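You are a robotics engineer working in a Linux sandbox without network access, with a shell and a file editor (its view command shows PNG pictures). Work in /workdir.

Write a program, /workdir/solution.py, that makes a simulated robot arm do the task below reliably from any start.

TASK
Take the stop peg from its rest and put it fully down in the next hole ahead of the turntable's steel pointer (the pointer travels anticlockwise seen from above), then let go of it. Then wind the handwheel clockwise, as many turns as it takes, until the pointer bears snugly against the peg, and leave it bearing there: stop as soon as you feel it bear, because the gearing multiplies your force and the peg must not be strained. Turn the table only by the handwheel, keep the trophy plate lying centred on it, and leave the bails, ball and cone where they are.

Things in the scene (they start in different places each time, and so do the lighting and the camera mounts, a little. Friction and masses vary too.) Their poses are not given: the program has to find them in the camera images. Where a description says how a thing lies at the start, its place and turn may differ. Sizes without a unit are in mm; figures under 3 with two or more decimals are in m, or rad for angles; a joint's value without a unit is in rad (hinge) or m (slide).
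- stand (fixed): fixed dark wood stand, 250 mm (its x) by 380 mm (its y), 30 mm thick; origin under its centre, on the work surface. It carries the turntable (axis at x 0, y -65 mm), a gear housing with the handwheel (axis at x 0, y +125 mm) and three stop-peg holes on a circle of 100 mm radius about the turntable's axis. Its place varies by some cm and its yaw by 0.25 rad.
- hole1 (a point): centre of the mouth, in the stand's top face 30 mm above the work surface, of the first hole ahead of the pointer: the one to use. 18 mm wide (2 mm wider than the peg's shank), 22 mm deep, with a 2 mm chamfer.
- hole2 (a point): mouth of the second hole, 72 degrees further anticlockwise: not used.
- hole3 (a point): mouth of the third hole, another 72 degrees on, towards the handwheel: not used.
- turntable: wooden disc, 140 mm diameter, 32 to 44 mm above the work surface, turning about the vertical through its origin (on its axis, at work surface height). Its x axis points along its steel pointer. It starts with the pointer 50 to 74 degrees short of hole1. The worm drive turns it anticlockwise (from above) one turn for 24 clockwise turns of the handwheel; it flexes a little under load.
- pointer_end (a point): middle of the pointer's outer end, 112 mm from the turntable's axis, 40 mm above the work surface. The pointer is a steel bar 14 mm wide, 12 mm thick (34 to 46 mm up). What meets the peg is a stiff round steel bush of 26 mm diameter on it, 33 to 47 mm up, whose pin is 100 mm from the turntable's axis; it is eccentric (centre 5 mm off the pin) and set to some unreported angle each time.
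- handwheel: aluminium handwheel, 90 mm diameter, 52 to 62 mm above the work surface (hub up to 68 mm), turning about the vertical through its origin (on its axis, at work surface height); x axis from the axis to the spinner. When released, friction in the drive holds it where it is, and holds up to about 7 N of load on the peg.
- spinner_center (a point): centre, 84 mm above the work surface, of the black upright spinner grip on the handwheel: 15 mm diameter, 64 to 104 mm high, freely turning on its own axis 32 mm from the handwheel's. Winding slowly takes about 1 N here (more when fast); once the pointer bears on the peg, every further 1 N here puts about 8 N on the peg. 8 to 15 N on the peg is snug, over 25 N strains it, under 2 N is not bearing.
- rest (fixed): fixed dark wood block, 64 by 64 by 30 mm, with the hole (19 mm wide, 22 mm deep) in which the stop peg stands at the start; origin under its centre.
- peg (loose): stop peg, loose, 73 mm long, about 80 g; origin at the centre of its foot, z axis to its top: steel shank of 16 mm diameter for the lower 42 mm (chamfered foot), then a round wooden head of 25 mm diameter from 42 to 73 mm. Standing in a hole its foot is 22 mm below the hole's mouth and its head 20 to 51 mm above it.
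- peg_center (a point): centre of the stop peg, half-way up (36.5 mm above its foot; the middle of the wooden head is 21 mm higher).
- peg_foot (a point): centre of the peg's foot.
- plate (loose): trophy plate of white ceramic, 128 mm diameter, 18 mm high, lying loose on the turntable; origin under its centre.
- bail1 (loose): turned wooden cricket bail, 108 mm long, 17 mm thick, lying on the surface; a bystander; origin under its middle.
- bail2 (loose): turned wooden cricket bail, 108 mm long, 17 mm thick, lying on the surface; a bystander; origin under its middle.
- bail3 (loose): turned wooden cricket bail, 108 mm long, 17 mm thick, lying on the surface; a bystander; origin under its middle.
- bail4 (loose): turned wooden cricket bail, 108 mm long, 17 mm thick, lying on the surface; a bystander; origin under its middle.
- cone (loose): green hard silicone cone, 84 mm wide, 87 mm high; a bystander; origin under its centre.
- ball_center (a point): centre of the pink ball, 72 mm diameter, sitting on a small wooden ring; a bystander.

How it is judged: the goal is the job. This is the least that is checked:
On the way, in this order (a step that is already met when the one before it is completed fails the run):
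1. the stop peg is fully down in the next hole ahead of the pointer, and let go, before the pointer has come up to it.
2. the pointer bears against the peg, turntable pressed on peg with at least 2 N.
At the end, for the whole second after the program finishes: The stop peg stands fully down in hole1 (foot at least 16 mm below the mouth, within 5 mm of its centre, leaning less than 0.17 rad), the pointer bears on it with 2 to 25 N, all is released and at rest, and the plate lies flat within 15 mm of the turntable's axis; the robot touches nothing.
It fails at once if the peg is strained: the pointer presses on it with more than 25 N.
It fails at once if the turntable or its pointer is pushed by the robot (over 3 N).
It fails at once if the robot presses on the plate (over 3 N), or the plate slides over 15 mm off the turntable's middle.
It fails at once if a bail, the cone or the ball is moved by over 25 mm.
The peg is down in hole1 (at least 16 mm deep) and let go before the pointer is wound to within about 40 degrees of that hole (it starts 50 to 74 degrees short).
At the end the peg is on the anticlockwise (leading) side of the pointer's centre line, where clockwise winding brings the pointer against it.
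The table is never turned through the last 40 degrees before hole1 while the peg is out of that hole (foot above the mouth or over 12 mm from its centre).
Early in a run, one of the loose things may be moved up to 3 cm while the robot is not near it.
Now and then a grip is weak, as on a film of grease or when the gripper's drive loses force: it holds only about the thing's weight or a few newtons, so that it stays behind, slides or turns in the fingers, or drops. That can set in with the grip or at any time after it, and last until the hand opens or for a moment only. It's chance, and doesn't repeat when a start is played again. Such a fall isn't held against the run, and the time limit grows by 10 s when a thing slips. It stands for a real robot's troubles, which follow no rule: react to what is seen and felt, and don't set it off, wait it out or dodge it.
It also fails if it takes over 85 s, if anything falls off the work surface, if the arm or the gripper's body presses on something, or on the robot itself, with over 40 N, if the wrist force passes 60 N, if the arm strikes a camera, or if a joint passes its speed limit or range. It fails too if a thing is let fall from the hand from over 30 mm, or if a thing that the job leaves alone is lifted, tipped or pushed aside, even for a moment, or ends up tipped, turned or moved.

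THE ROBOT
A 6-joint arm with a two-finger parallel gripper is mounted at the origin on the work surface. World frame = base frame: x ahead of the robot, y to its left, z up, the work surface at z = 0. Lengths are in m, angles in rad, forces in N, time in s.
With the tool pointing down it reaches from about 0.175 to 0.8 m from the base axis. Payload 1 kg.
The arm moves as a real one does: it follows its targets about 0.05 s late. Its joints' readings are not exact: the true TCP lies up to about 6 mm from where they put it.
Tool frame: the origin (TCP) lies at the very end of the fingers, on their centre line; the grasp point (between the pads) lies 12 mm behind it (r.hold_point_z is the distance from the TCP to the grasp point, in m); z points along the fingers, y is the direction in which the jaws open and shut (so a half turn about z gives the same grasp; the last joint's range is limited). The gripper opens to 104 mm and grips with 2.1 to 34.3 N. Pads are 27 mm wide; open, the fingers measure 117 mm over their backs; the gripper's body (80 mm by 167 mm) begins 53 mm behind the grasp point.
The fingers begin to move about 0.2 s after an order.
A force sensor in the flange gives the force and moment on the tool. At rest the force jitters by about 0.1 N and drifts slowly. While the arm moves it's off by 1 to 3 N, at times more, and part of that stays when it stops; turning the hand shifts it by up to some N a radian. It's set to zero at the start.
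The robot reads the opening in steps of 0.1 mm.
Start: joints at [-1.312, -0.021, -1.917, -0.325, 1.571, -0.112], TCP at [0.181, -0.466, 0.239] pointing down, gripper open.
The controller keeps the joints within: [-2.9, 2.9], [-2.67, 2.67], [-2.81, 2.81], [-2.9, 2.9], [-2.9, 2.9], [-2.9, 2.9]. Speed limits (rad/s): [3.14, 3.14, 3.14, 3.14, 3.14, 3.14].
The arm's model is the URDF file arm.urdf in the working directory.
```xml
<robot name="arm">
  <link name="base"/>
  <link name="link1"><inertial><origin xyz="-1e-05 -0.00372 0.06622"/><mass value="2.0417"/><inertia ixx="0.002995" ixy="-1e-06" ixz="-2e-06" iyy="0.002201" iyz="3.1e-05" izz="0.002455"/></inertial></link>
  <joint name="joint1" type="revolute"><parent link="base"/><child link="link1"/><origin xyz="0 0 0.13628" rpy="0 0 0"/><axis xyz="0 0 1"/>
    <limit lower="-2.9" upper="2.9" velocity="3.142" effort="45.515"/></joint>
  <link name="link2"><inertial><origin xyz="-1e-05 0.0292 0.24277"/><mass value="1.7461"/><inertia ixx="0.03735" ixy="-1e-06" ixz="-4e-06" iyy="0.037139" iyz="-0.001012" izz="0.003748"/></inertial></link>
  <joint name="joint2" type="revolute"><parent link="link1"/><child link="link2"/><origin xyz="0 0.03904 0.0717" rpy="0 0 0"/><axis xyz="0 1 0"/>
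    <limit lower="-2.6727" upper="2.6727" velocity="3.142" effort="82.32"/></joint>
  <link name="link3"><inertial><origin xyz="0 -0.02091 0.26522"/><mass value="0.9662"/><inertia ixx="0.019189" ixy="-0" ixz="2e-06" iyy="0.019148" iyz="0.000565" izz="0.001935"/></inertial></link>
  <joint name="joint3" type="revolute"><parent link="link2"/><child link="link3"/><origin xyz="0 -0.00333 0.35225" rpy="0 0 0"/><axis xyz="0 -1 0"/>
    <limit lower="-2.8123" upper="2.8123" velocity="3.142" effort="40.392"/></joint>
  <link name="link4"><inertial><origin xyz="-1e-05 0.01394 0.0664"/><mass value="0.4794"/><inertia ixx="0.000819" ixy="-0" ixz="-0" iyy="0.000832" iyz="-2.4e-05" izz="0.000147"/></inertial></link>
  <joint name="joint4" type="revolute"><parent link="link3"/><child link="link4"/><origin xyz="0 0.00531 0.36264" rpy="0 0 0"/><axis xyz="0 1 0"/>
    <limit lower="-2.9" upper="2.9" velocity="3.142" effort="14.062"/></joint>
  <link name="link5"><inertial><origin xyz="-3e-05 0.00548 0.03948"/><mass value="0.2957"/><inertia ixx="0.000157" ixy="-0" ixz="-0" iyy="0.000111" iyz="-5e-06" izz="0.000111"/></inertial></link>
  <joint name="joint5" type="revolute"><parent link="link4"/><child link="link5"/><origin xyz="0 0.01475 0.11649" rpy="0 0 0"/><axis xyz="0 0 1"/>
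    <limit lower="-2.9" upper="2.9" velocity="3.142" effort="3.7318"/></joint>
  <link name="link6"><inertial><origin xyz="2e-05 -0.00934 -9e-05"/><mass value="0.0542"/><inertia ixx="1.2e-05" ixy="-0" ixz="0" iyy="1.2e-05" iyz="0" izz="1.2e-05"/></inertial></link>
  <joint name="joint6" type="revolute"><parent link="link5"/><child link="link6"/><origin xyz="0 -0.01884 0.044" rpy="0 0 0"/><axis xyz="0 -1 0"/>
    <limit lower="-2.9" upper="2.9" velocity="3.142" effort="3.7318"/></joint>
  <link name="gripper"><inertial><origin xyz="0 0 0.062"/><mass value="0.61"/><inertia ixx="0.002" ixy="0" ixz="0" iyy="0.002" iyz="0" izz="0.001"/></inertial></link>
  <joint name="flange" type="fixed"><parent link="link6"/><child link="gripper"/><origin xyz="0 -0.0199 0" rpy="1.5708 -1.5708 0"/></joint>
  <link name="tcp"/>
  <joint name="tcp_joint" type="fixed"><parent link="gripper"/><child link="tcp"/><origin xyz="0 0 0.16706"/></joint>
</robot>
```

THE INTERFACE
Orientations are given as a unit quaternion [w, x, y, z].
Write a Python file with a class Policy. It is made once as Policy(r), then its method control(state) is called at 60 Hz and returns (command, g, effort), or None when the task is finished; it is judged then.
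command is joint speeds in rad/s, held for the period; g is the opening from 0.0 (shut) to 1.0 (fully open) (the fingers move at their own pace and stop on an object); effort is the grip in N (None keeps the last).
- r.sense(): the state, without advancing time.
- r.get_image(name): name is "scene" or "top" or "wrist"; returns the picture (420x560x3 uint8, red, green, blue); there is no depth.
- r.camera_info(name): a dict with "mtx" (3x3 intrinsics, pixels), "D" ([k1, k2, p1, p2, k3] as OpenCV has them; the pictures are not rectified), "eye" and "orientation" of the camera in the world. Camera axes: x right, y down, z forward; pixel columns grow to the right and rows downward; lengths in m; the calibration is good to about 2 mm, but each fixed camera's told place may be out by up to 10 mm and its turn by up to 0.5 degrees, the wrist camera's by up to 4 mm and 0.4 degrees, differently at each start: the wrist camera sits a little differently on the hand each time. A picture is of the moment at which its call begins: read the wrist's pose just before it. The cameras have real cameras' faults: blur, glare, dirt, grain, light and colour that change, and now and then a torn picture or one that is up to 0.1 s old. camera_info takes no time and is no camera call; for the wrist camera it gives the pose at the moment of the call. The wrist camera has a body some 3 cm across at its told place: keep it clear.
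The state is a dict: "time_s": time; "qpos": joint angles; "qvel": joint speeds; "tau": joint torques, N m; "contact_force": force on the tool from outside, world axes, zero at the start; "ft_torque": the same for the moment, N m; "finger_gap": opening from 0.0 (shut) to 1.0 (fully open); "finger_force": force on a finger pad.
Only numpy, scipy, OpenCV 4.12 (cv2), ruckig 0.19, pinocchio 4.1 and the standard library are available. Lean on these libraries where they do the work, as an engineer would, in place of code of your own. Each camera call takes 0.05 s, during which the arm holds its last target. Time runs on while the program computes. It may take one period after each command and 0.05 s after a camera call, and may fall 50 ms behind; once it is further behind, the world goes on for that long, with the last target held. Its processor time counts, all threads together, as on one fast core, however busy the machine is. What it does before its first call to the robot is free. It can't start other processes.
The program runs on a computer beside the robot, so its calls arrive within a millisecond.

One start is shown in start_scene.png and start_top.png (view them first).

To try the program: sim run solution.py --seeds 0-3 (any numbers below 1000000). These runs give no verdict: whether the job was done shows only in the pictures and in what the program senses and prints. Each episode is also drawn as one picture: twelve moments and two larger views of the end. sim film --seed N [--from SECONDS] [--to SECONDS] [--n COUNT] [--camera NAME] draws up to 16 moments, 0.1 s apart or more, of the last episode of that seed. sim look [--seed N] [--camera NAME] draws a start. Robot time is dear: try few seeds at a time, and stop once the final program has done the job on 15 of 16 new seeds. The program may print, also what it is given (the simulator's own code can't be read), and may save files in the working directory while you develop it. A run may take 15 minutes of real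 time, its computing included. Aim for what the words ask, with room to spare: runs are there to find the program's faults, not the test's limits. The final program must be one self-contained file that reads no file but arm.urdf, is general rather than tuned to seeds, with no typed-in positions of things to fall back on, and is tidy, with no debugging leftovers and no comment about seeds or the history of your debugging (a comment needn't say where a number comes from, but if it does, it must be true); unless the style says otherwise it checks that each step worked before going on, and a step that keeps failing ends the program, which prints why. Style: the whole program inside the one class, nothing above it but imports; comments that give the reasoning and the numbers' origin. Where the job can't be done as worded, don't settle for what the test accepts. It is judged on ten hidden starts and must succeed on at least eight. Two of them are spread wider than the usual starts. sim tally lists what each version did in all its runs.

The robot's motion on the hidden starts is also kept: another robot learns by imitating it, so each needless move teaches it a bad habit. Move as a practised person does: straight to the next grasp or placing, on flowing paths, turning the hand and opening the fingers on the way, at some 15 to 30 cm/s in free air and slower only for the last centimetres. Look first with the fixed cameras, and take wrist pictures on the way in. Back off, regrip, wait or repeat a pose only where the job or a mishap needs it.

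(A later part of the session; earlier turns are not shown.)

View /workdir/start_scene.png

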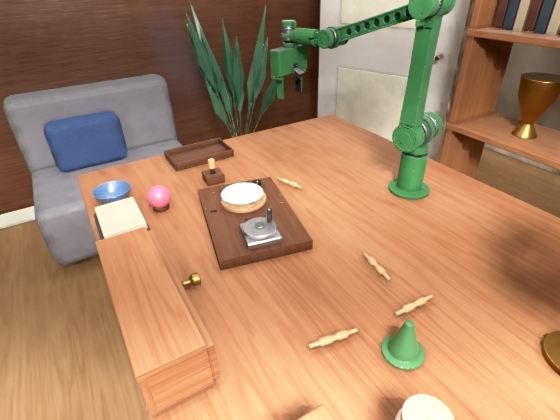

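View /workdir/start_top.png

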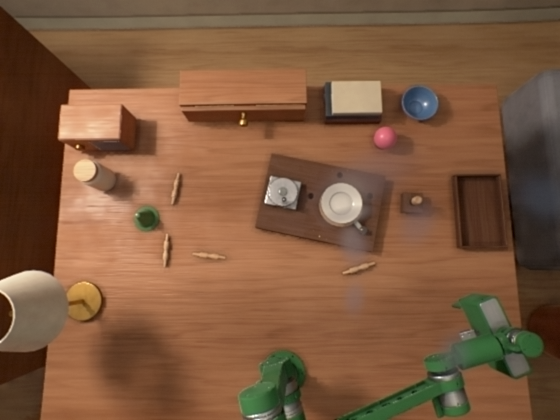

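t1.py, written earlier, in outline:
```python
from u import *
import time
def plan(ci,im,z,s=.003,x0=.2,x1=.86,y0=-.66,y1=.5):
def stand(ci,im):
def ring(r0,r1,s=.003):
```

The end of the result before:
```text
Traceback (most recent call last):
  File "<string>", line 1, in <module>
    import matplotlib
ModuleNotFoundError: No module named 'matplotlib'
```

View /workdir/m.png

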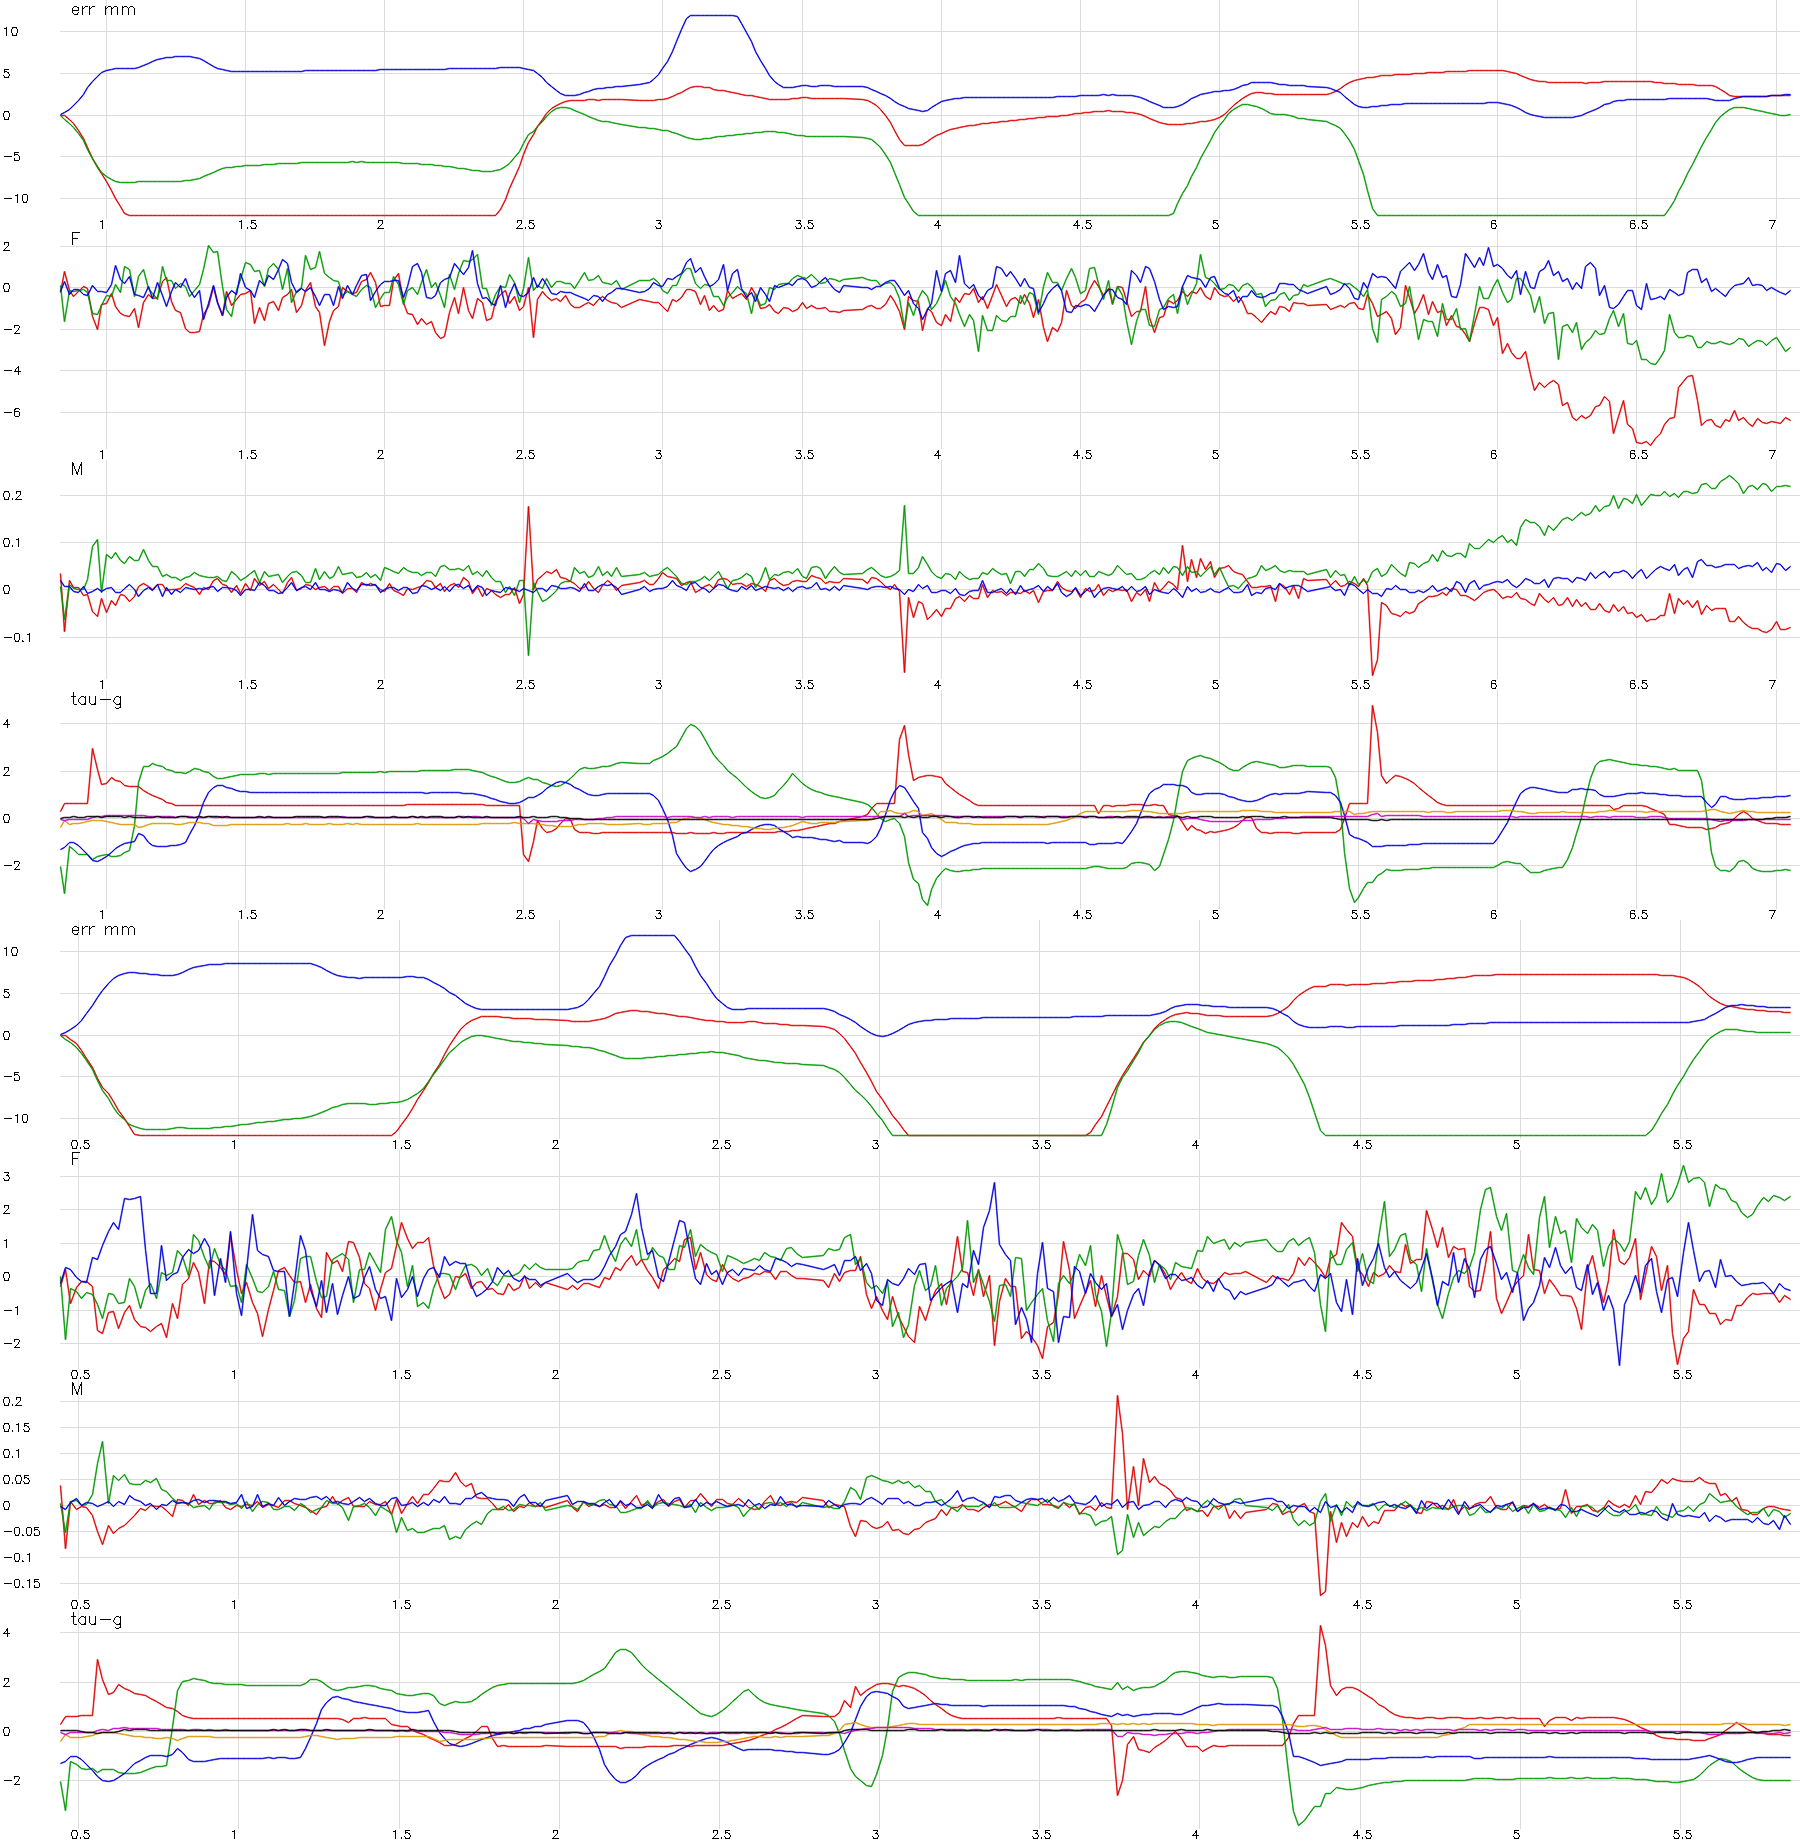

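```bash
cd /workdir; cat > t3.py <<'E'
from t1 import *
from scipy.optimize import minimize
from scipy.ndimage import map_coordinates as mc
def circ(x,y,z,r,sg,n=32):
    a=np.arange(n)*2*np.pi/n;N=np.c_[np.cos(a),np.sin(a),0*a];return np.c_[N*r+[x,y,z],N*sg]
def box(x,y,z,w,h,sg,n=16):
    t=np.linspace(-.9,.9,n);o=np.ones(n)
    return np.vstack([np.c_[x+s*w/2*o,y+t*h/2,z*o,s*sg*o,0*o,0*o] for s in(1,-1)]+[np.c_[x+t*w/2,y+s*h/2,z*o,0*o,s*sg*o,0*o] for s in(1,-1)])
def sc(ci,g,O,p,d):
    R=Ro.from_euler('z',p[2]).as_matrix();P=O[:,:3]@R.T+[p[0],p[1],0];N=O[:,3:]@R.T
    f=lambda Q:mc(g,proj(ci,Q).T[::-1],order=1,mode='nearest')
    e=f(P-N*d)-f(P+N*d);return np.mean(e/(abs(e)+.3))
def model(a,w,h,zz=.05):
    return np.vstack([box(0,0,.03,.25,.38,-1),box(0,.125,zz,w,h,1),circ(0,-.065,.062,.064,1)]+[circ(.1*np.cos(a+k*1.2566),-.065+.1*np.sin(a+k*1.2566),.029,.009,-1,16) for k in range(3)])
for i in range(16):
    d=pickle.load(open(f'd/p0_{i}.pkl','rb'));ci,im=d['top'];S=stand(ci,im[0])[1:]
    g=cv2.GaussianBlur(np.log(im[0].astype('f4').mean(2)+10),(0,0),.7)
    x=np.r_[S,-1.05,.1,.1]
    for dd in(.006,.003):
        r=minimize(lambda x:-sc(ci,g,model(*x[3:]),x,dd),x,method='Nelder-Mead',options=dict(initial_simplex=np.vstack([x,x+np.diag([.003,.003,.02,.03,.003,.003])]),xatol=1e-4));x=r.x
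    print(i,x,np.degrees(x[3]).round(1),round(r.fun,2))
o=[]
for i in range(3):
    p,log,S,P=pickle.load(open(f'd/p1_{i}.pkl','rb'));_,ci,im,_=p[4]
    c=S[:2]+.125*np.array([-np.sin(S[2]),np.cos(S[2])])
    o.append(rect(ci,im,.05,c[0]-.075,c[0]+.075,c[1]-.075,c[1]+.075,.00025)[...,::-1])
cv2.imwrite('m.png',np.hstack(o))
E
python t3.py
```

View /workdir/m.png

```text
Traceback (most recent call last):
  File "/workdir/t3.py", line 20, in <module>
    r=minimize(lambda x:-sc(ci,g,model(*x[3:]),x,dd),x,method='Nelder-Mead',options=dict(initial_simplex=np.vstack([x,x+np.diag([.003,.003,.02,.03,.003,.003])]),xatol=1e-4));x=r.x
  File "/workdir/t3.py", line 20, in <lambda>
    r=minimize(lambda x:-sc(ci,g,model(*x[3:]),x,dd),x,method='Nelder-Mead',options=dict(initial_simplex=np.vstack([x,x+np.diag([.003,.003,.02,.03,.003,.003])]),xatol=1e-4));x=r.x
                                 ~~~~~^^^^^^^^
  File "/workdir/t3.py", line 14, in model
    return np.vstack([box(0,0,.03,.25,.38,-1),box(0,.125,zz,w,h,1),circ(0,-.065,.062,.064,1)]+[circ(.1*np.cos(a+k*1.2566),-.065+.1*np.sin(a+k*1.2566),.029,.009,-1,16) for k in range(3)])
                      ~~~^^^^^^^^^^^^^^^^^^^^
  File "/workdir/t3.py", line 8, in box
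    return np.vstack([np.c_[x+s*w/2*o,y+t*h/2,z*o,s*sg*o,0*o,0*o] for s in(1,-1)]+[np.c_[x+t*w/2,y+s*h/2,z*o,0*o,s*sg*o,0*o] for s in(1,-1)])
                                                                                   ~~~~~^^^^^^^^^^^^^^^^^^^^^^^^^^^^^^^^^^^^
ValueError: all the input array dimensions except for the concatenation axis must match exactly, but along dimension 0, the array at index 0 has size 16 and the array at index 1 has size 1
```

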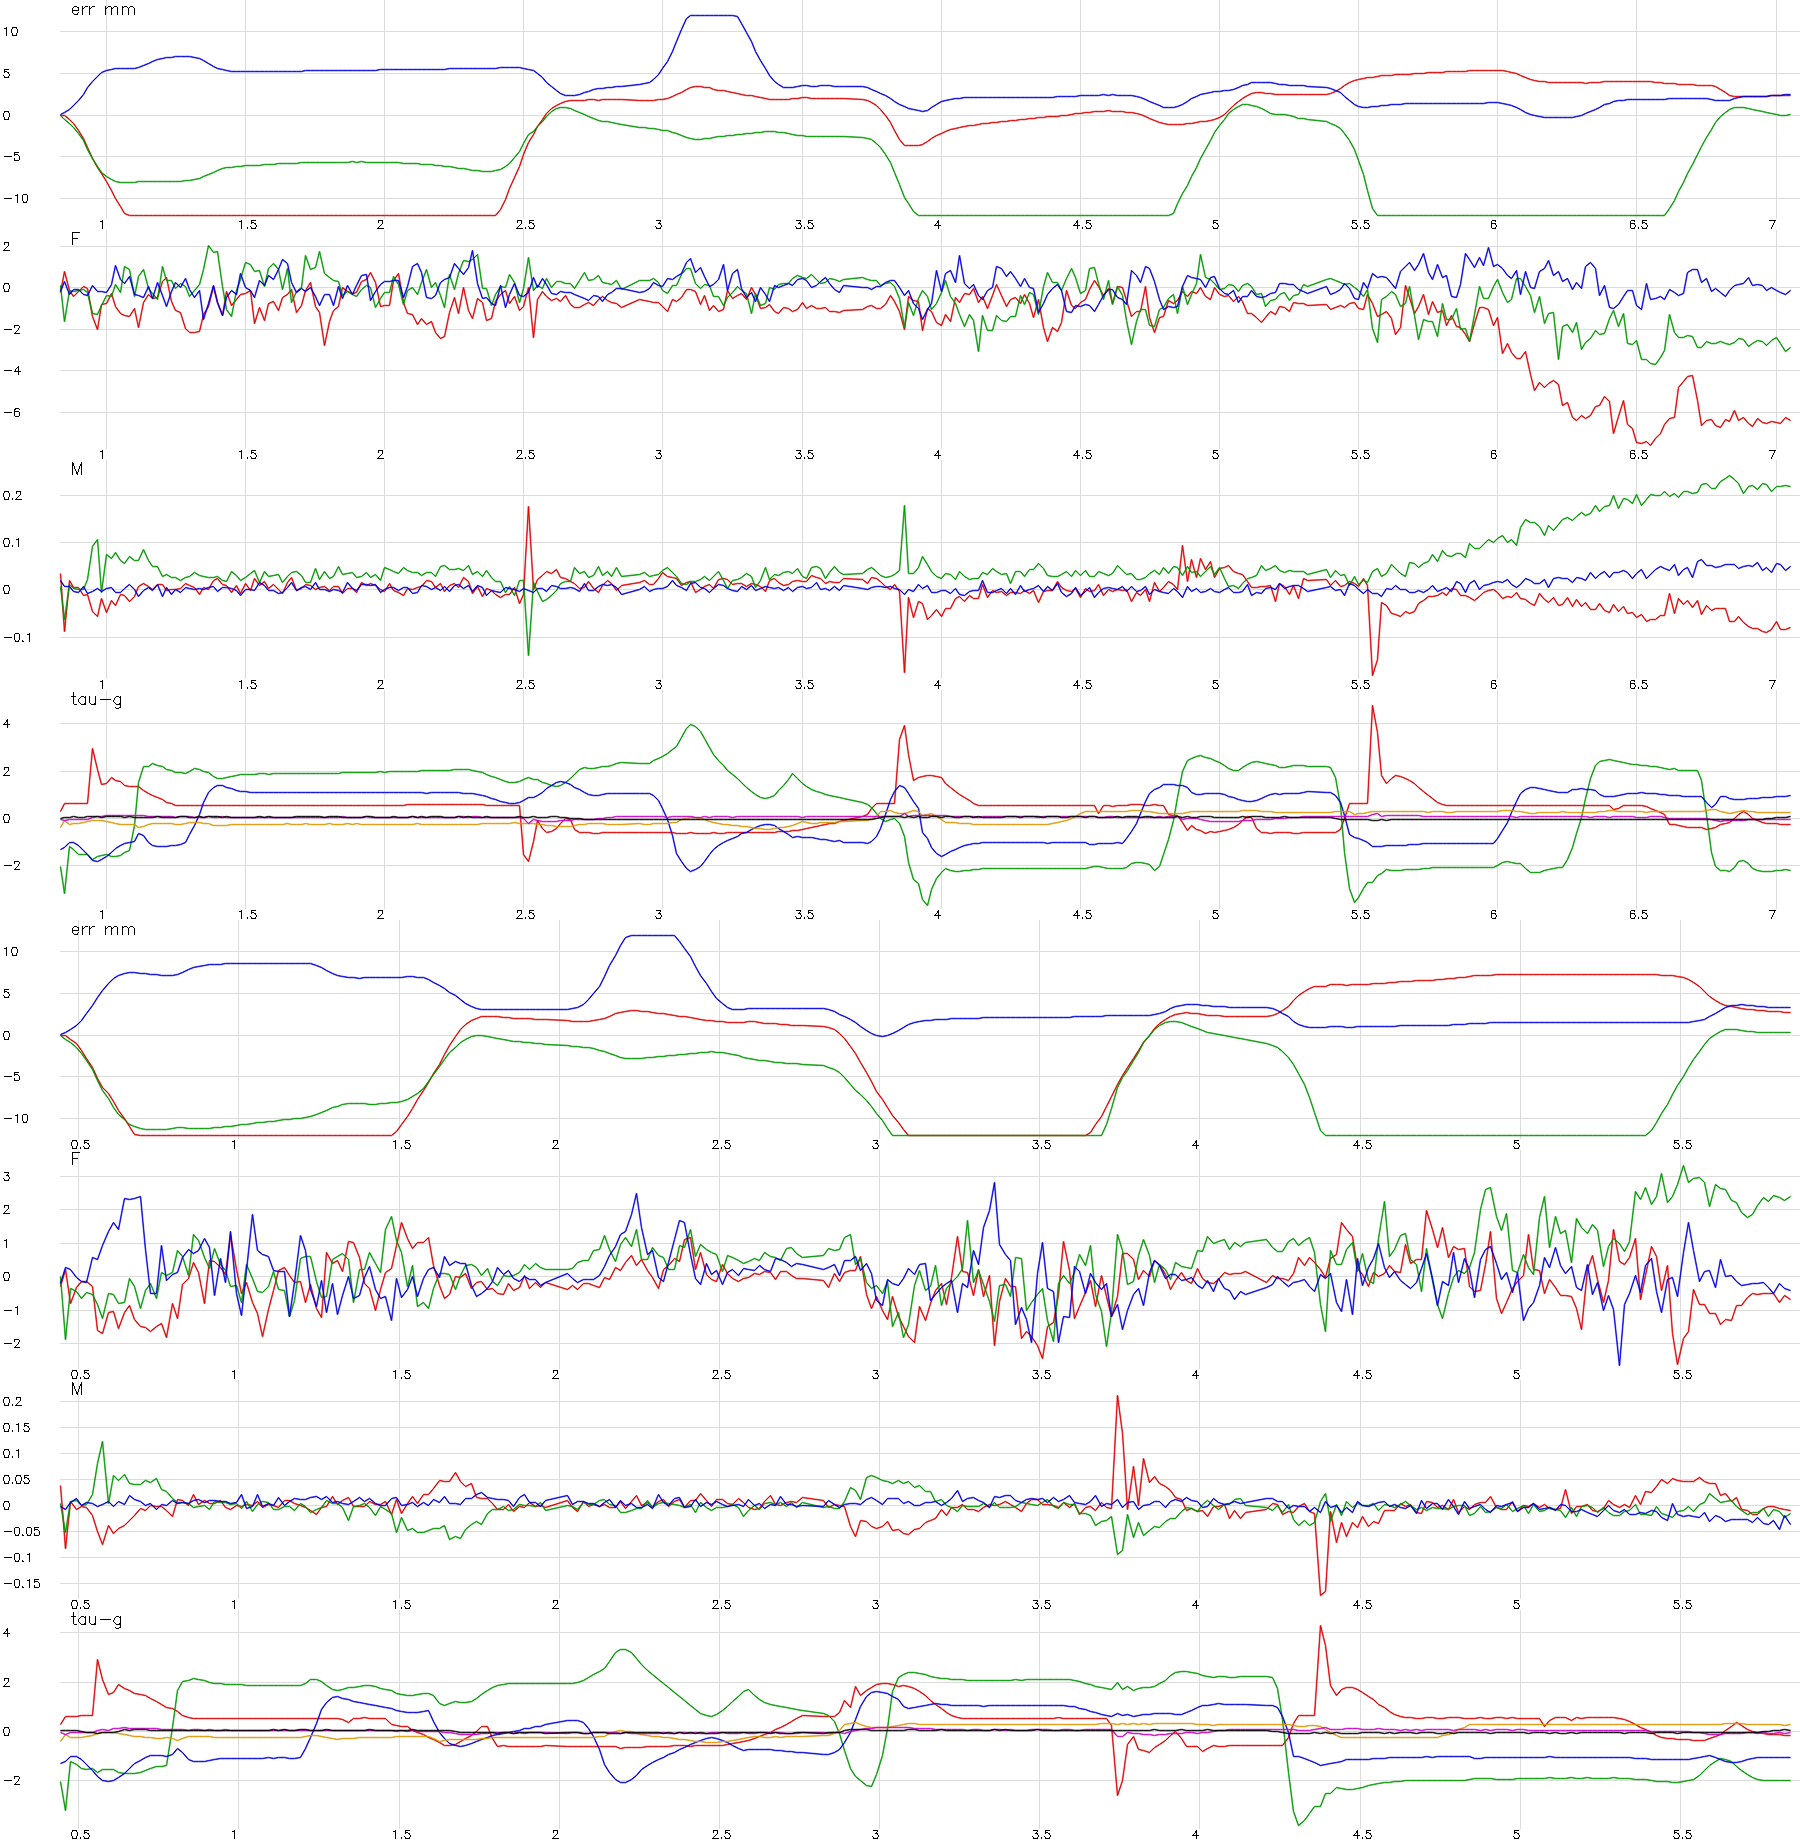

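```bash
cd /workdir; sed -i 's|y+s\*h/2,z\*o|y+s*h/2*o,z*o|' t3.py; python t3.py
```

View /workdir/m.png

```text
0 [ 0.5656  0.1014 -0.0576 -1.0415  0.0918  0.103 ] -59.7 -0.41
1 [ 0.5665  0.0041  0.2219 -1.0459  0.0929  0.0977] -59.9 -0.39
2 [ 0.6004  0.0255 -0.2057 -1.0499  0.0919  0.1028] -60.2 -0.48
3 [ 0.5964 -0.0176  0.0977 -1.0529  0.0908  0.102 ] -60.3 -0.42
4 [ 0.6023  0.0622 -0.2209 -1.0332  0.0905  0.1012] -59.2 -0.49
5 [ 0.6071 -0.0383 -0.1067 -1.0409  0.0918  0.1021] -59.6 -0.42
6 [ 0.5184  0.0279 -0.0474 -1.0393  0.0934  0.1008] -59.5 -0.46
7 [ 0.5365 -0.1253  0.0832 -1.0512  0.0918  0.1018] -60.2 -0.5
8 [ 0.5276  0.0314  0.1423 -1.0437  0.0912  0.1035] -59.8 -0.5
9 [ 0.5423  0.0153  0.1384 -1.0446  0.0927  0.1031] -59.9 -0.43
10 [ 0.5566 -0.1323 -0.0295 -1.0338  0.0911  0.1014] -59.2 -0.51
11 [ 0.5404  0.0316 -0.2379 -1.0431  0.0898  0.1017] -59.8 -0.34
12 [ 0.6208  0.0576 -0.1484 -1.0615  0.0938  0.1018] -60.8 -0.36
13 [ 0.4763  0.0708  0.045  -1.0589  0.0918  0.1006] -60.7 -0.41
14 [ 0.5527 -0.0315  0.1933 -1.0531  0.0919  0.1008] -60.3 -0.43
15 [ 0.5427  0.0349 -0.0099 -1.0478  0.0925  0.0999] -60.0 -0.41
```

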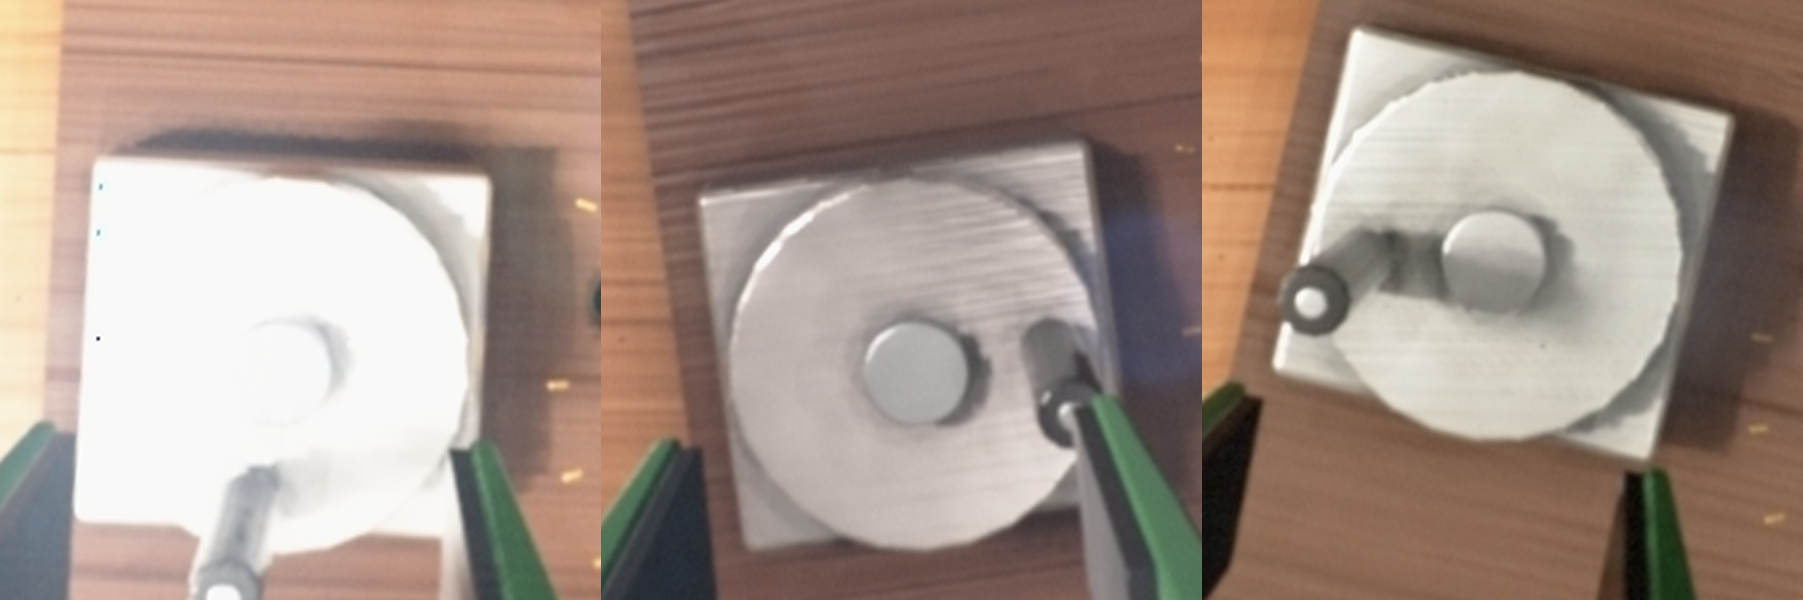

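```bash
cd /workdir; cat > solution.py <<'E'
from collections import deque
from types import SimpleNamespace

import cv2
import numpy as np
import pinocchio as pin
import ruckig
from scipy.spatial.transform import Rotation


class Policy:
    DT = 1 / 60
    TABLE_AXIS = (0.0, -0.065)
    WHEEL_AXIS = (0.0, 0.125)
    HOLE1_ANGLE = np.radians(-60)
    CRANK = 0.032
    PEG_TOP = 0.081
    GRASP_Z = 0.055
    CARRY_Z = 0.115
    LEVER = 0.155

    class Failed(Exception):
        pass

    def __init__(self, r):
        self.r = r
        self.model = pin.buildModelFromUrdf("arm.urdf")
        self.data = self.model.createData()
        self.tcp_id = self.model.getFrameId("tcp")
        self.planner = ruckig.Ruckig(4, self.DT)
        self.opening, self.effort = 0.104, 25.0
        self.wrenches = deque(maxlen=12)
        self.zero = np.zeros(6)
        self.script = self.job()

    def control(self, state):
        self.state = state
        self.wrenches.append(np.r_[state["contact_force"], state["ft_torque"]])
        try:
            speeds = next(self.script)
        except StopIteration:
            return None
        except self.Failed as why:
            print("Giving up:", why)
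            return None
        return speeds, self.opening / 0.104, self.effort

    # ---------------------------------------------------------------- geometry
    @staticmethod
    def unit(angle):
        return np.stack([np.cos(angle), np.sin(angle)], -1)

    @staticmethod
    def turned(v, angle):
        c, s = np.cos(angle), np.sin(angle)
        return np.array([c * v[0] - s * v[1], s * v[0] + c * v[1]])

    def on_stand(self, point):
        return self.stand[:2] + self.turned(point, self.stand[3])

    def hole(self, k):
        return self.TABLE_AXIS + 0.1 * self.unit(self.HOLE1_ANGLE + k * np.radians(72))

    def circle(self, centre, z, radius, sign, n=32):
        normals = self.unit(np.arange(n) * 2 * np.pi / n)
        return np.c_[np.add(centre, radius * normals), np.full(n, z), sign * normals]

    def box(self, centre, z, size, sign, n=12):
        sides = []
        for normal in self.unit(np.arange(4) * np.pi / 2):
            edge = normal + np.outer(np.linspace(-0.9, 0.9, n), normal[::-1])
            sides.append(np.c_[centre + edge * size / 2, np.full(n, z), np.tile(sign * normal, (n, 1))])
        return np.vstack(sides)

    # ------------------------------------------------------------------ vision
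    def look(self, camera):
        tcp = self.fk(self.r.sense()["qpos"])
        info = self.r.camera_info(camera)
        rgb = np.log(cv2.GaussianBlur(self.r.get_image(camera).astype(np.float32), (0, 0), 0.8) + 12)
        return SimpleNamespace(
            K=info["mtx"], D=info["D"], eye=info["eye"], tcp=tcp, rgb=rgb,
            R=Rotation.from_quat(info["orientation"], scalar_first=True).as_matrix(),
            light=(rgb[..., 0] + rgb[..., 1]) / 2, blue=rgb[..., 2].copy(), warm=rgb[..., 0] - rgb[..., 2])

    @staticmethod
    def sample(view, channel, x, y, z):
        x, y, z = (np.asarray(v - e, np.float32) for v, e in zip((x, y, z), view.eye))
        a, b, c = (x * axis[0] + y * axis[1] + z * axis[2] for axis in view.R.T.tolist())
        a, b = a / c, b / c
        k1, k2, _, _, k3 = view.D.tolist()
        (fx, _, cx), (_, fy, cy), _ = view.K.tolist()
        r2 = np.minimum(a * a + b * b, 1.0)
        gain = 1 + r2 * (k1 + r2 * (k2 + r2 * k3))
        return cv2.remap(channel, fx * a * gain + cx, fy * b * gain + cy, cv2.INTER_LINEAR,
                         borderMode=cv2.BORDER_REPLICATE)

    def contrast(self, view, channel, outline, poses, reach, soft=0.25):
        px, py, pz, yaw = np.atleast_2d(poses).astype(np.float32).T[:, :, None]
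        ox, oy, oz, nx, ny = outline.astype(np.float32).T
        c, s = np.cos(yaw), np.sin(yaw)
        sides = []
        for d in (-reach, reach):
            x, y = ox + d * nx, oy + d * ny
            sides.append(self.sample(view, channel, px + c * x - s * y, py + s * x + c * y, pz + oz))
        step = sides[0] - sides[1]
        return (step / (np.abs(step) + soft)).mean(1)

    @staticmethod
    def best_pose(score, pose, span, cells, rounds=3):
        span = np.array(span, float)
        for _ in range(rounds):
            axes = [np.linspace(-s, s, cells) if s else [0.0] for s in span]
            poses = pose + np.stack(np.meshgrid(*axes), -1).reshape(-1, len(span))
            scores = score(poses)
            pose = poses[scores.argmax()]
            span, cells = span * 2 / (cells - 1), 5
        return pose, float(scores.max())

    def survey(self):
        view = self.look("top")
        cell = 0.005
        x, y = np.meshgrid(np.arange(0.1, 0.95, cell), np.arange(-0.6, 0.6, cell))
        plan = self.sample(view, view.light + view.blue, x, y, 0.045)
        half = 44
        grid = np.meshgrid(*[np.arange(-half, half + 1) * cell] * 2)
        best = -1
        for yaw in np.arange(-0.8, 0.81, 0.08):
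            u, v = self.turned(grid, -yaw)
            template = -((abs(u) < 0.125) & (abs(v) < 0.19)).astype(np.float32)
            template[np.hypot(u, v - self.TABLE_AXIS[1]) < 0.066] = 1.5
            template[(abs(u) < 0.045) & (abs(v - self.WHEEL_AXIS[1]) < 0.05)] = 1.0
            _, match, _, (i, j) = cv2.minMaxLoc(cv2.matchTemplate(plan, template, cv2.TM_CCOEFF_NORMED))
            if match > best:
                best, pose = match, np.array([x[0, i + half], y[j + half, 0], 0, yaw])
        outline = np.vstack([self.box((0, 0), 0.03, (0.25, 0.38), -1), self.housing(),
                             *(self.circle(self.hole(k), 0.029, 0.009, -1, 12) for k in range(3))])
        self.stand, score = self.best_pose(lambda p: self.contrast(view, view.light, outline, p, 0.004),
                                           pose, (0.01, 0.01, 0, 0.08), 9)
        self.note("stand", self.stand, best, score)
        return view

    def housing(self):
        return self.box(np.array(self.WHEEL_AXIS), 0.048, (0.09, 0.1), 1)

    def peg_from_above(self, view):
        cell = 0.003
        x, y = np.meshgrid(np.arange(0.15, 0.8, cell), np.arange(-0.68, 0.5, cell))
        light = cv2.GaussianBlur(view.light, (0, 0), 0.7)
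        low, high = (self.sample(view, light, x, y, z) for z in (0.03, 0.078))

        def ring(plan, radius, rank):
            shifts = np.rint(radius / cell * self.unit(np.arange(12) * np.pi / 6)).astype(int)
            return np.sort(np.stack([np.roll(plan, s, (0, 1)) for s in shifts], -1))[..., rank]

        block = ring(low, 0.024, 7)
        score = np.minimum.reduce([ring(low, 0.058, 3) - block, (high - block) / 2, high - ring(high, 0.021, 8)])
        u, v = self.turned((x - self.stand[0], y - self.stand[1]), -self.stand[3])
        score[((abs(u) < 0.145) & (abs(v) < 0.21)) | (np.hypot(x, y) > 0.82)] = 0
        at = score.argmax()
        self.note("peg top", x.flat[at], y.flat[at], score.max())
        return np.array([x.flat[at], y.flat[at]])

    def spinner_from_above(self, view):
        angles = np.radians(np.arange(0, 360, 5))
        x, y = (self.on_stand(self.WHEEL_AXIS) + self.CRANK * self.unit(angles)).T[:, :, None]
        dark = self.sample(view, view.blue, x, y, np.linspace(0.066, 0.1, 6)).mean(1)
        return angles[dark.argmin()]

    def see_peg(self, view, near, z, span):
        top = self.circle((0, 0), 0, 0.012, 1)
        pose, score = self.best_pose(lambda p: self.contrast(view, view.light, top, p, 0.0012),
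                                     np.r_[near, z, 0], (span, span, 0, 0), int(span / 0.0007) + 5)
        return pose[:2], score

    def see_hole(self, view, near, span):
        rim = self.circle((0, 0), 0.029, 0.0095, -1)
        pose, score = self.best_pose(lambda p: self.contrast(view, view.light, rim, p, 0.0015),
                                     np.r_[near, 0, 0], (span, span, 0, 0), int(span / 0.0007) + 5)
        return pose[:2], score

    def see_wheel(self, view, near):
        outline = np.vstack([self.housing() - [*self.WHEEL_AXIS, 0, 0, 0], self.circle((0, 0), 0.062, 0.045, 1)])
        pose, _ = self.best_pose(lambda p: self.contrast(view, view.blue, outline, p, 0.003),
                                 np.r_[near, 0, self.stand[3]], (0.028, 0.028, 0, 0), 21, 1)
        pose, score = self.best_pose(lambda p: self.contrast(view, view.blue, outline, p, 0.0012),
                                     pose, (0.003, 0.003, 0.006, 0.02), 5)
        cap = self.circle((0, 0), 0.104, 0.0032, 1, 16)
        end = self.circle((0, 0), 0.104, 0.0075, -1, 16)

        def spinner(p):
            return sum(self.contrast(view, view.blue, o, p, 0.001) for o in (cap, end)) / 2

        def on_crank(p):
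            return np.c_[pose[:2] + p[:, 1:] * self.unit(p[:, 0]), np.tile((pose[2], 0), (len(p), 1))]

        polar = np.stack(np.meshgrid(np.radians(np.arange(0, 360, 2)), self.CRANK + np.linspace(-3e-3, 3e-3, 7)), -1)
        poses = on_crank(polar.reshape(-1, 2))
        knob, knob_score = self.best_pose(spinner, poses[spinner(poses).argmax()], (0.001, 0.001, 0, 0), 5, 2)
        self.note("wheel", pose, score, knob, knob_score, np.linalg.norm(knob[:2] - pose[:2]))
        return np.r_[pose[:2], knob[:2]], min(score, knob_score)

    def agreed(self, what, measure, least):
        seen = []
        for _ in range(8):
            self.view = self.look("wrist")
            value, score = measure(self.view)
            self.note(what, value, score)
            if score > least:
                if any(abs(value - v).max() < 0.0012 for v in seen):
                    return value
                seen.append(value)
            yield self.servo(self.pose)
        return None

    def note(self, *a):
        pass

    # ------------------------------------------------------------------ motion
    def fk(self, q):
        pin.framesForwardKinematics(self.model, self.data, q)
        return self.data.oMf[self.tcp_id].copy()

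    def here(self):
        return self.fk(self.state["qpos"]).translation

    def gap(self):
        return self.state["finger_gap"] * 0.104

    def wrench(self, n=3):
        return np.mean(list(self.wrenches)[-n:], 0) - self.zero

    def tare(self):
        self.zero = self.zero + self.wrench(8)

    def side_force(self, n=3):
        mx, my = self.wrench(n)[3:5]
        return np.array([-my, mx]) / self.LEVER

    def servo(self, pose):
        rotation = Rotation.from_euler("xz", [np.pi, pose[3]]).as_matrix()
        q = self.targets[-1].copy()
        for _ in range(2):
            tcp = self.fk(q)
            jacobian = pin.computeFrameJacobian(self.model, self.data, q, self.tcp_id, pin.LOCAL_WORLD_ALIGNED)
            q += np.linalg.solve(jacobian, np.r_[pose[:3] - tcp.translation, pin.log3(rotation @ tcp.rotation.T)])
        step = np.clip(q - self.targets[-1], -2 * self.DT, 2 * self.DT)
        speeds = step / self.DT + np.clip(4 * (self.targets[0] - self.state["qpos"]), -0.2, 0.2)
        self.targets.append(self.targets[-1] + step)
        self.velocity = (pose - self.pose) / self.DT
        self.pose = np.array(pose)
        return speeds

    def move(self, goal, speed=0.28, blend=0.0):
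        goal = np.array(goal)
        way = goal[:3] - self.pose[:3]
        plan, out = ruckig.InputParameter(4), ruckig.OutputParameter(4)
        plan.current_position, plan.current_velocity, plan.target_position = self.pose, self.velocity, goal
        plan.max_velocity = [speed * (abs(way).max() + 1e-6) / (np.linalg.norm(way) + 1e-6)] * 3 + [1.5]
        plan.max_acceleration, plan.max_jerk = [1.0] * 3 + [5.0], [10.0] * 3 + [50.0]
        while True:
            result = self.planner.update(plan, out)
            out.pass_to_input(plan)
            yield self.servo(np.array(out.new_position))
            if result != ruckig.Result.Working or np.linalg.norm(goal[:3] - self.pose[:3]) < blend:
                return

    def hold(self, seconds):
        for _ in range(round(seconds / self.DT)):
            yield self.servo(self.pose)

    # --------------------------------------------------------------------- job
    def job(self):
        top = self.survey()
        peg = self.peg_from_above(top)
        angle = self.spinner_from_above(top)
        self.state = self.r.sense()
        self.targets = deque([self.state["qpos"].copy()] * 5, maxlen=5)
        tcp = self.fk(self.state["qpos"])
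        self.pose = np.r_[tcp.translation, np.arctan2(tcp.rotation[1, 0], tcp.rotation[0, 0])]
        self.velocity = np.zeros(4)
        yaw = self.stand[3] + self.HOLE1_ANGLE
        self.opening = 0.06
        yield from self.move([*peg, 0.115, yaw])
        yield from self.hold(0.05)
        peg = yield from self.agreed("peg", lambda v: self.see_peg(v, peg, self.PEG_TOP, 0.035), 0.15)
        self.opening = 0.042
        yield from self.move([*peg, 0.09, yaw], 0.15, 0.008)
        yield from self.move([*peg, self.GRASP_Z, yaw], 0.12)
        self.tare()
        self.opening = 0
        yield from self.hold(0.6)
        self.note("gap", self.gap(), self.wrench())
        yield from self.move([*peg, self.CARRY_Z, yaw], 0.15, 0.025)
        hole = self.on_stand(self.hole(0))
        yield from self.move([*hole, self.CARRY_Z, yaw])
        yield from self.hold(0.05)
        hole = yield from self.agreed("hole", lambda v: self.see_hole(v, hole, 0.03), 0.15)
        v = self.view
        held, score = self.see_peg(v, v.tcp.translation[:2], v.tcp.translation[2] + self.PEG_TOP - self.GRASP_Z, 0.007)
        off = held - v.tcp.translation[:2]
        self.note("held", self.turned(off, -yaw), score)
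        self.tare()
        aim = hole - off
        yield from self.move([*aim, self.GRASP_Z + 0.028, yaw], 0.12, 0.002)
        while self.wrench()[2] < 5 and self.pose[2] > self.GRASP_Z - 0.005:
            yield self.servo(self.pose + self.DT * np.r_[np.clip(0.002 * self.side_force(), -0.01, 0.01), -0.03, 0])
        self.note("down", self.here(), self.pose[:2] - aim, self.wrench())
        self.look("wrist")
        self.opening = 0.055
        yield from self.hold(0.4)
        yield from self.move([*self.pose[:2], 0.14, yaw], 0.25, 0.045)
        wheel = self.on_stand(self.WHEEL_AXIS)
        yield from self.move([*(wheel + self.CRANK * self.unit(angle)), 0.14, 0])
        yield from self.hold(0.05)
        found = yield from self.agreed("spinner", lambda v: self.see_wheel(v, wheel), 0.1)
        off = self.turned([0, self.turned(off, -yaw)[1]], 0)
        wheel, knob = found[:2] - off, found[2:] - off
        self.note("angle", angle, np.arctan2(*(knob - wheel)[::-1]) % (2 * np.pi))
        self.opening = 0.035
        yield from self.move([*knob, 0.115, 0], 0.15, 0.008)
        yield from self.move([*knob, 0.084, 0], 0.12)
        yield from self.hold(0.15)
        self.tare()
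        self.opening, self.effort = 0, 15
        yield from self.hold(0.7)
        angle = np.arctan2(*(knob - wheel)[::-1])
        wheel = knob - self.CRANK * self.unit(angle)
        start, rate, give = angle, 0, 0
        while start - angle < 4.6 * 2 * np.pi:
            rate += np.clip((3.0 if start - angle < 2 * 2 * np.pi else 1.2) - rate, -0.1, 0.1)
            angle -= rate * self.DT
            radial = self.unit(np.arctan2(*(self.here()[:2] - wheel)[::-1]))
            force = self.side_force()
            wheel = wheel + radial * np.clip(0.001 * (force @ radial), -0.01, 0.01) * self.DT
            load = self.wrench(10)[:2] @ self.turned(radial, np.pi / 2)
            self.trace = (start - angle, *wheel, *radial)
            if start - angle > 13 and load > 5:
                break
            yield self.servo(np.r_[wheel + self.CRANK * self.unit(angle), self.pose[2:]])
        yield from self.hold(0.5)
        self.opening = 0.04
        yield from self.hold(0.6)
        yield from self.move([*self.pose[:2], 0.14, 0], 0.2)
E
cat > devtail.py <<'E'

import pickle, glob
np.set_printoptions(precision=4,suppress=True,linewidth=170)
Base=Policy
class Policy(Base):
    def __init__(s,r):
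        s.log=[];s.pics=[];s.trace=None;s.notes=[]
        class W:
            def sense(_): return r.sense()
            def camera_info(_,n): return r.camera_info(n)
            def get_image(_,n):
                st=r.sense();ci=r.camera_info(n);im=r.get_image(n);s.pics.append((n,ci,im,st));return im
        s.rr=r
        super().__init__(W())
    def note(s,*a):
        print('%.2f'%s.rr.sense()['time_s'],'#%d'%(len(s.pics)-1),*[round(float(x),4) if isinstance(x,(float,np.floating)) else x for x in a])
    def control(s,st):
        try: o=super().control(st)
        except Exception:
            import traceback;print(traceback.format_exc());o=None
        s.log.append(dict(st,pose=getattr(s,'pose',None),trace=s.trace,zero=s.zero.copy(),opening=s.opening))
        if o is None:
            pickle.dump((s.pics,s.log),open('d/last.pkl','wb'))
        return o
E
cat > go.sh <<'E'
#!/bin/bash
cat solution.py devtail.py $EXTRA > dev.py
for s in "$@"; do rm -f d/last.pkl; sim run dev.py --seeds $s | grep -v '^1 run'; mv d/last.pkl d/r_$s.pkl; done
E
chmod +x go.sh; ./go.sh 0 9
```

```text
seed 0: ran (21.05 s, 0.07 s of it while the program computed)
  peaks (forces smoothed over 0.04 s; joint_speed as a share of its limit): {'wrist_N': 17.43, 'joint_speed': 0.21}
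  printed:
    0.12 #0 stand [ 0.5656  0.1025  0.     -0.06  ] 0.749 0.457
    0.12 #0 peg top 0.546 -0.311 0.4372
    2.05 #1 peg [ 0.5431 -0.3123] 0.4186
    2.12 #2 peg [ 0.5431 -0.3123] 0.4136
    3.45 #2 gap 0.0244 [-0.2905  0.562   3.7405  0.1784 -0.0095 -0.0042]
    5.25 #3 hole [ 0.5983 -0.0476] 0.3464
    5.32 #4 hole [ 0.5983 -0.0473] 0.3656
    5.32 #4 held [-0.0009 -0.0029] 0.3491
    6.07 #4 down [ 0.603  -0.0486  0.0775] [ 0.0006 -0.0006] [-0.6177  1.0081  5.3158  0.0403  0.2302  0.0133]
    8.30 #6 wheel [ 0.5623  0.229   0.003  -0.0525] 0.4681 [0.5315 0.2351 0.003  0.    ] 0.2836 0.0314
    8.30 #6 spinner [0.5623 0.229  0.5315 0.2351] 0.2836
    8.37 #7 wheel [ 0.5627  0.229   0.0038 -0.0525] 0.5174 [0.5319 0.2351 0.0038 0.    ] 0.3157 0.0314
    8.37 #7 spinner [0.5627 0.229  0.5319 0.2351] 0.3157
    8.37 #7 angle 2.9671 2.9449
seed 0 drawn, picture: /workdir/pics/film_20_0.png
seed 9: ran (27.42 s)
  peaks (forces smoothed over 0.04 s; joint_speed as a share of its limit): {'wrist_N': 20.49, 'joint_speed': 0.28}
  printed:
    0.05 #0 stand [0.5425 0.015  0.     0.14  ] 0.7423 0.4575
    0.05 #0 peg top 0.42 -0.311 0.3064
    1.58 #1 peg [ 0.4142 -0.3116] 0.5241
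    1.65 #2 peg [ 0.4142 -0.3116] 0.5314
    2.98 #2 gap 0.0245 [-0.3156 -0.3106  2.8385 -0.1149  0.1389 -0.0028]
    4.73 #3 hole [ 0.6027 -0.1298] 0.5287
    4.80 #4 hole [ 0.6027 -0.1298] 0.5041
    4.80 #4 held [-0.0057 -0.0032] 0.3392
    5.58 #4 down [ 0.6105 -0.1326  0.077 ] [0.0004 0.0005] [-0.4785  0.0764  5.8815  0.0128  0.1985 -0.0105]
    7.68 #6 wheel [0.5154 0.1364 0.     0.15  ] 0.5023 [0.5203 0.1044 0.     0.    ] 0.5922 0.0323
    7.68 #6 spinner [0.5154 0.1364 0.5203 0.1044] 0.5023
    7.75 #7 wheel [0.5154 0.1364 0.     0.15  ] 0.4955 [0.5201 0.1047 0.     0.    ] 0.5857 0.032
    7.75 #7 spinner [0.5154 0.1364 0.5201 0.1047] 0.4955
    7.75 #7 angle 4.7997 4.8597
seed 9 drawn, picture: /workdir/pics/film_21_9.png
```

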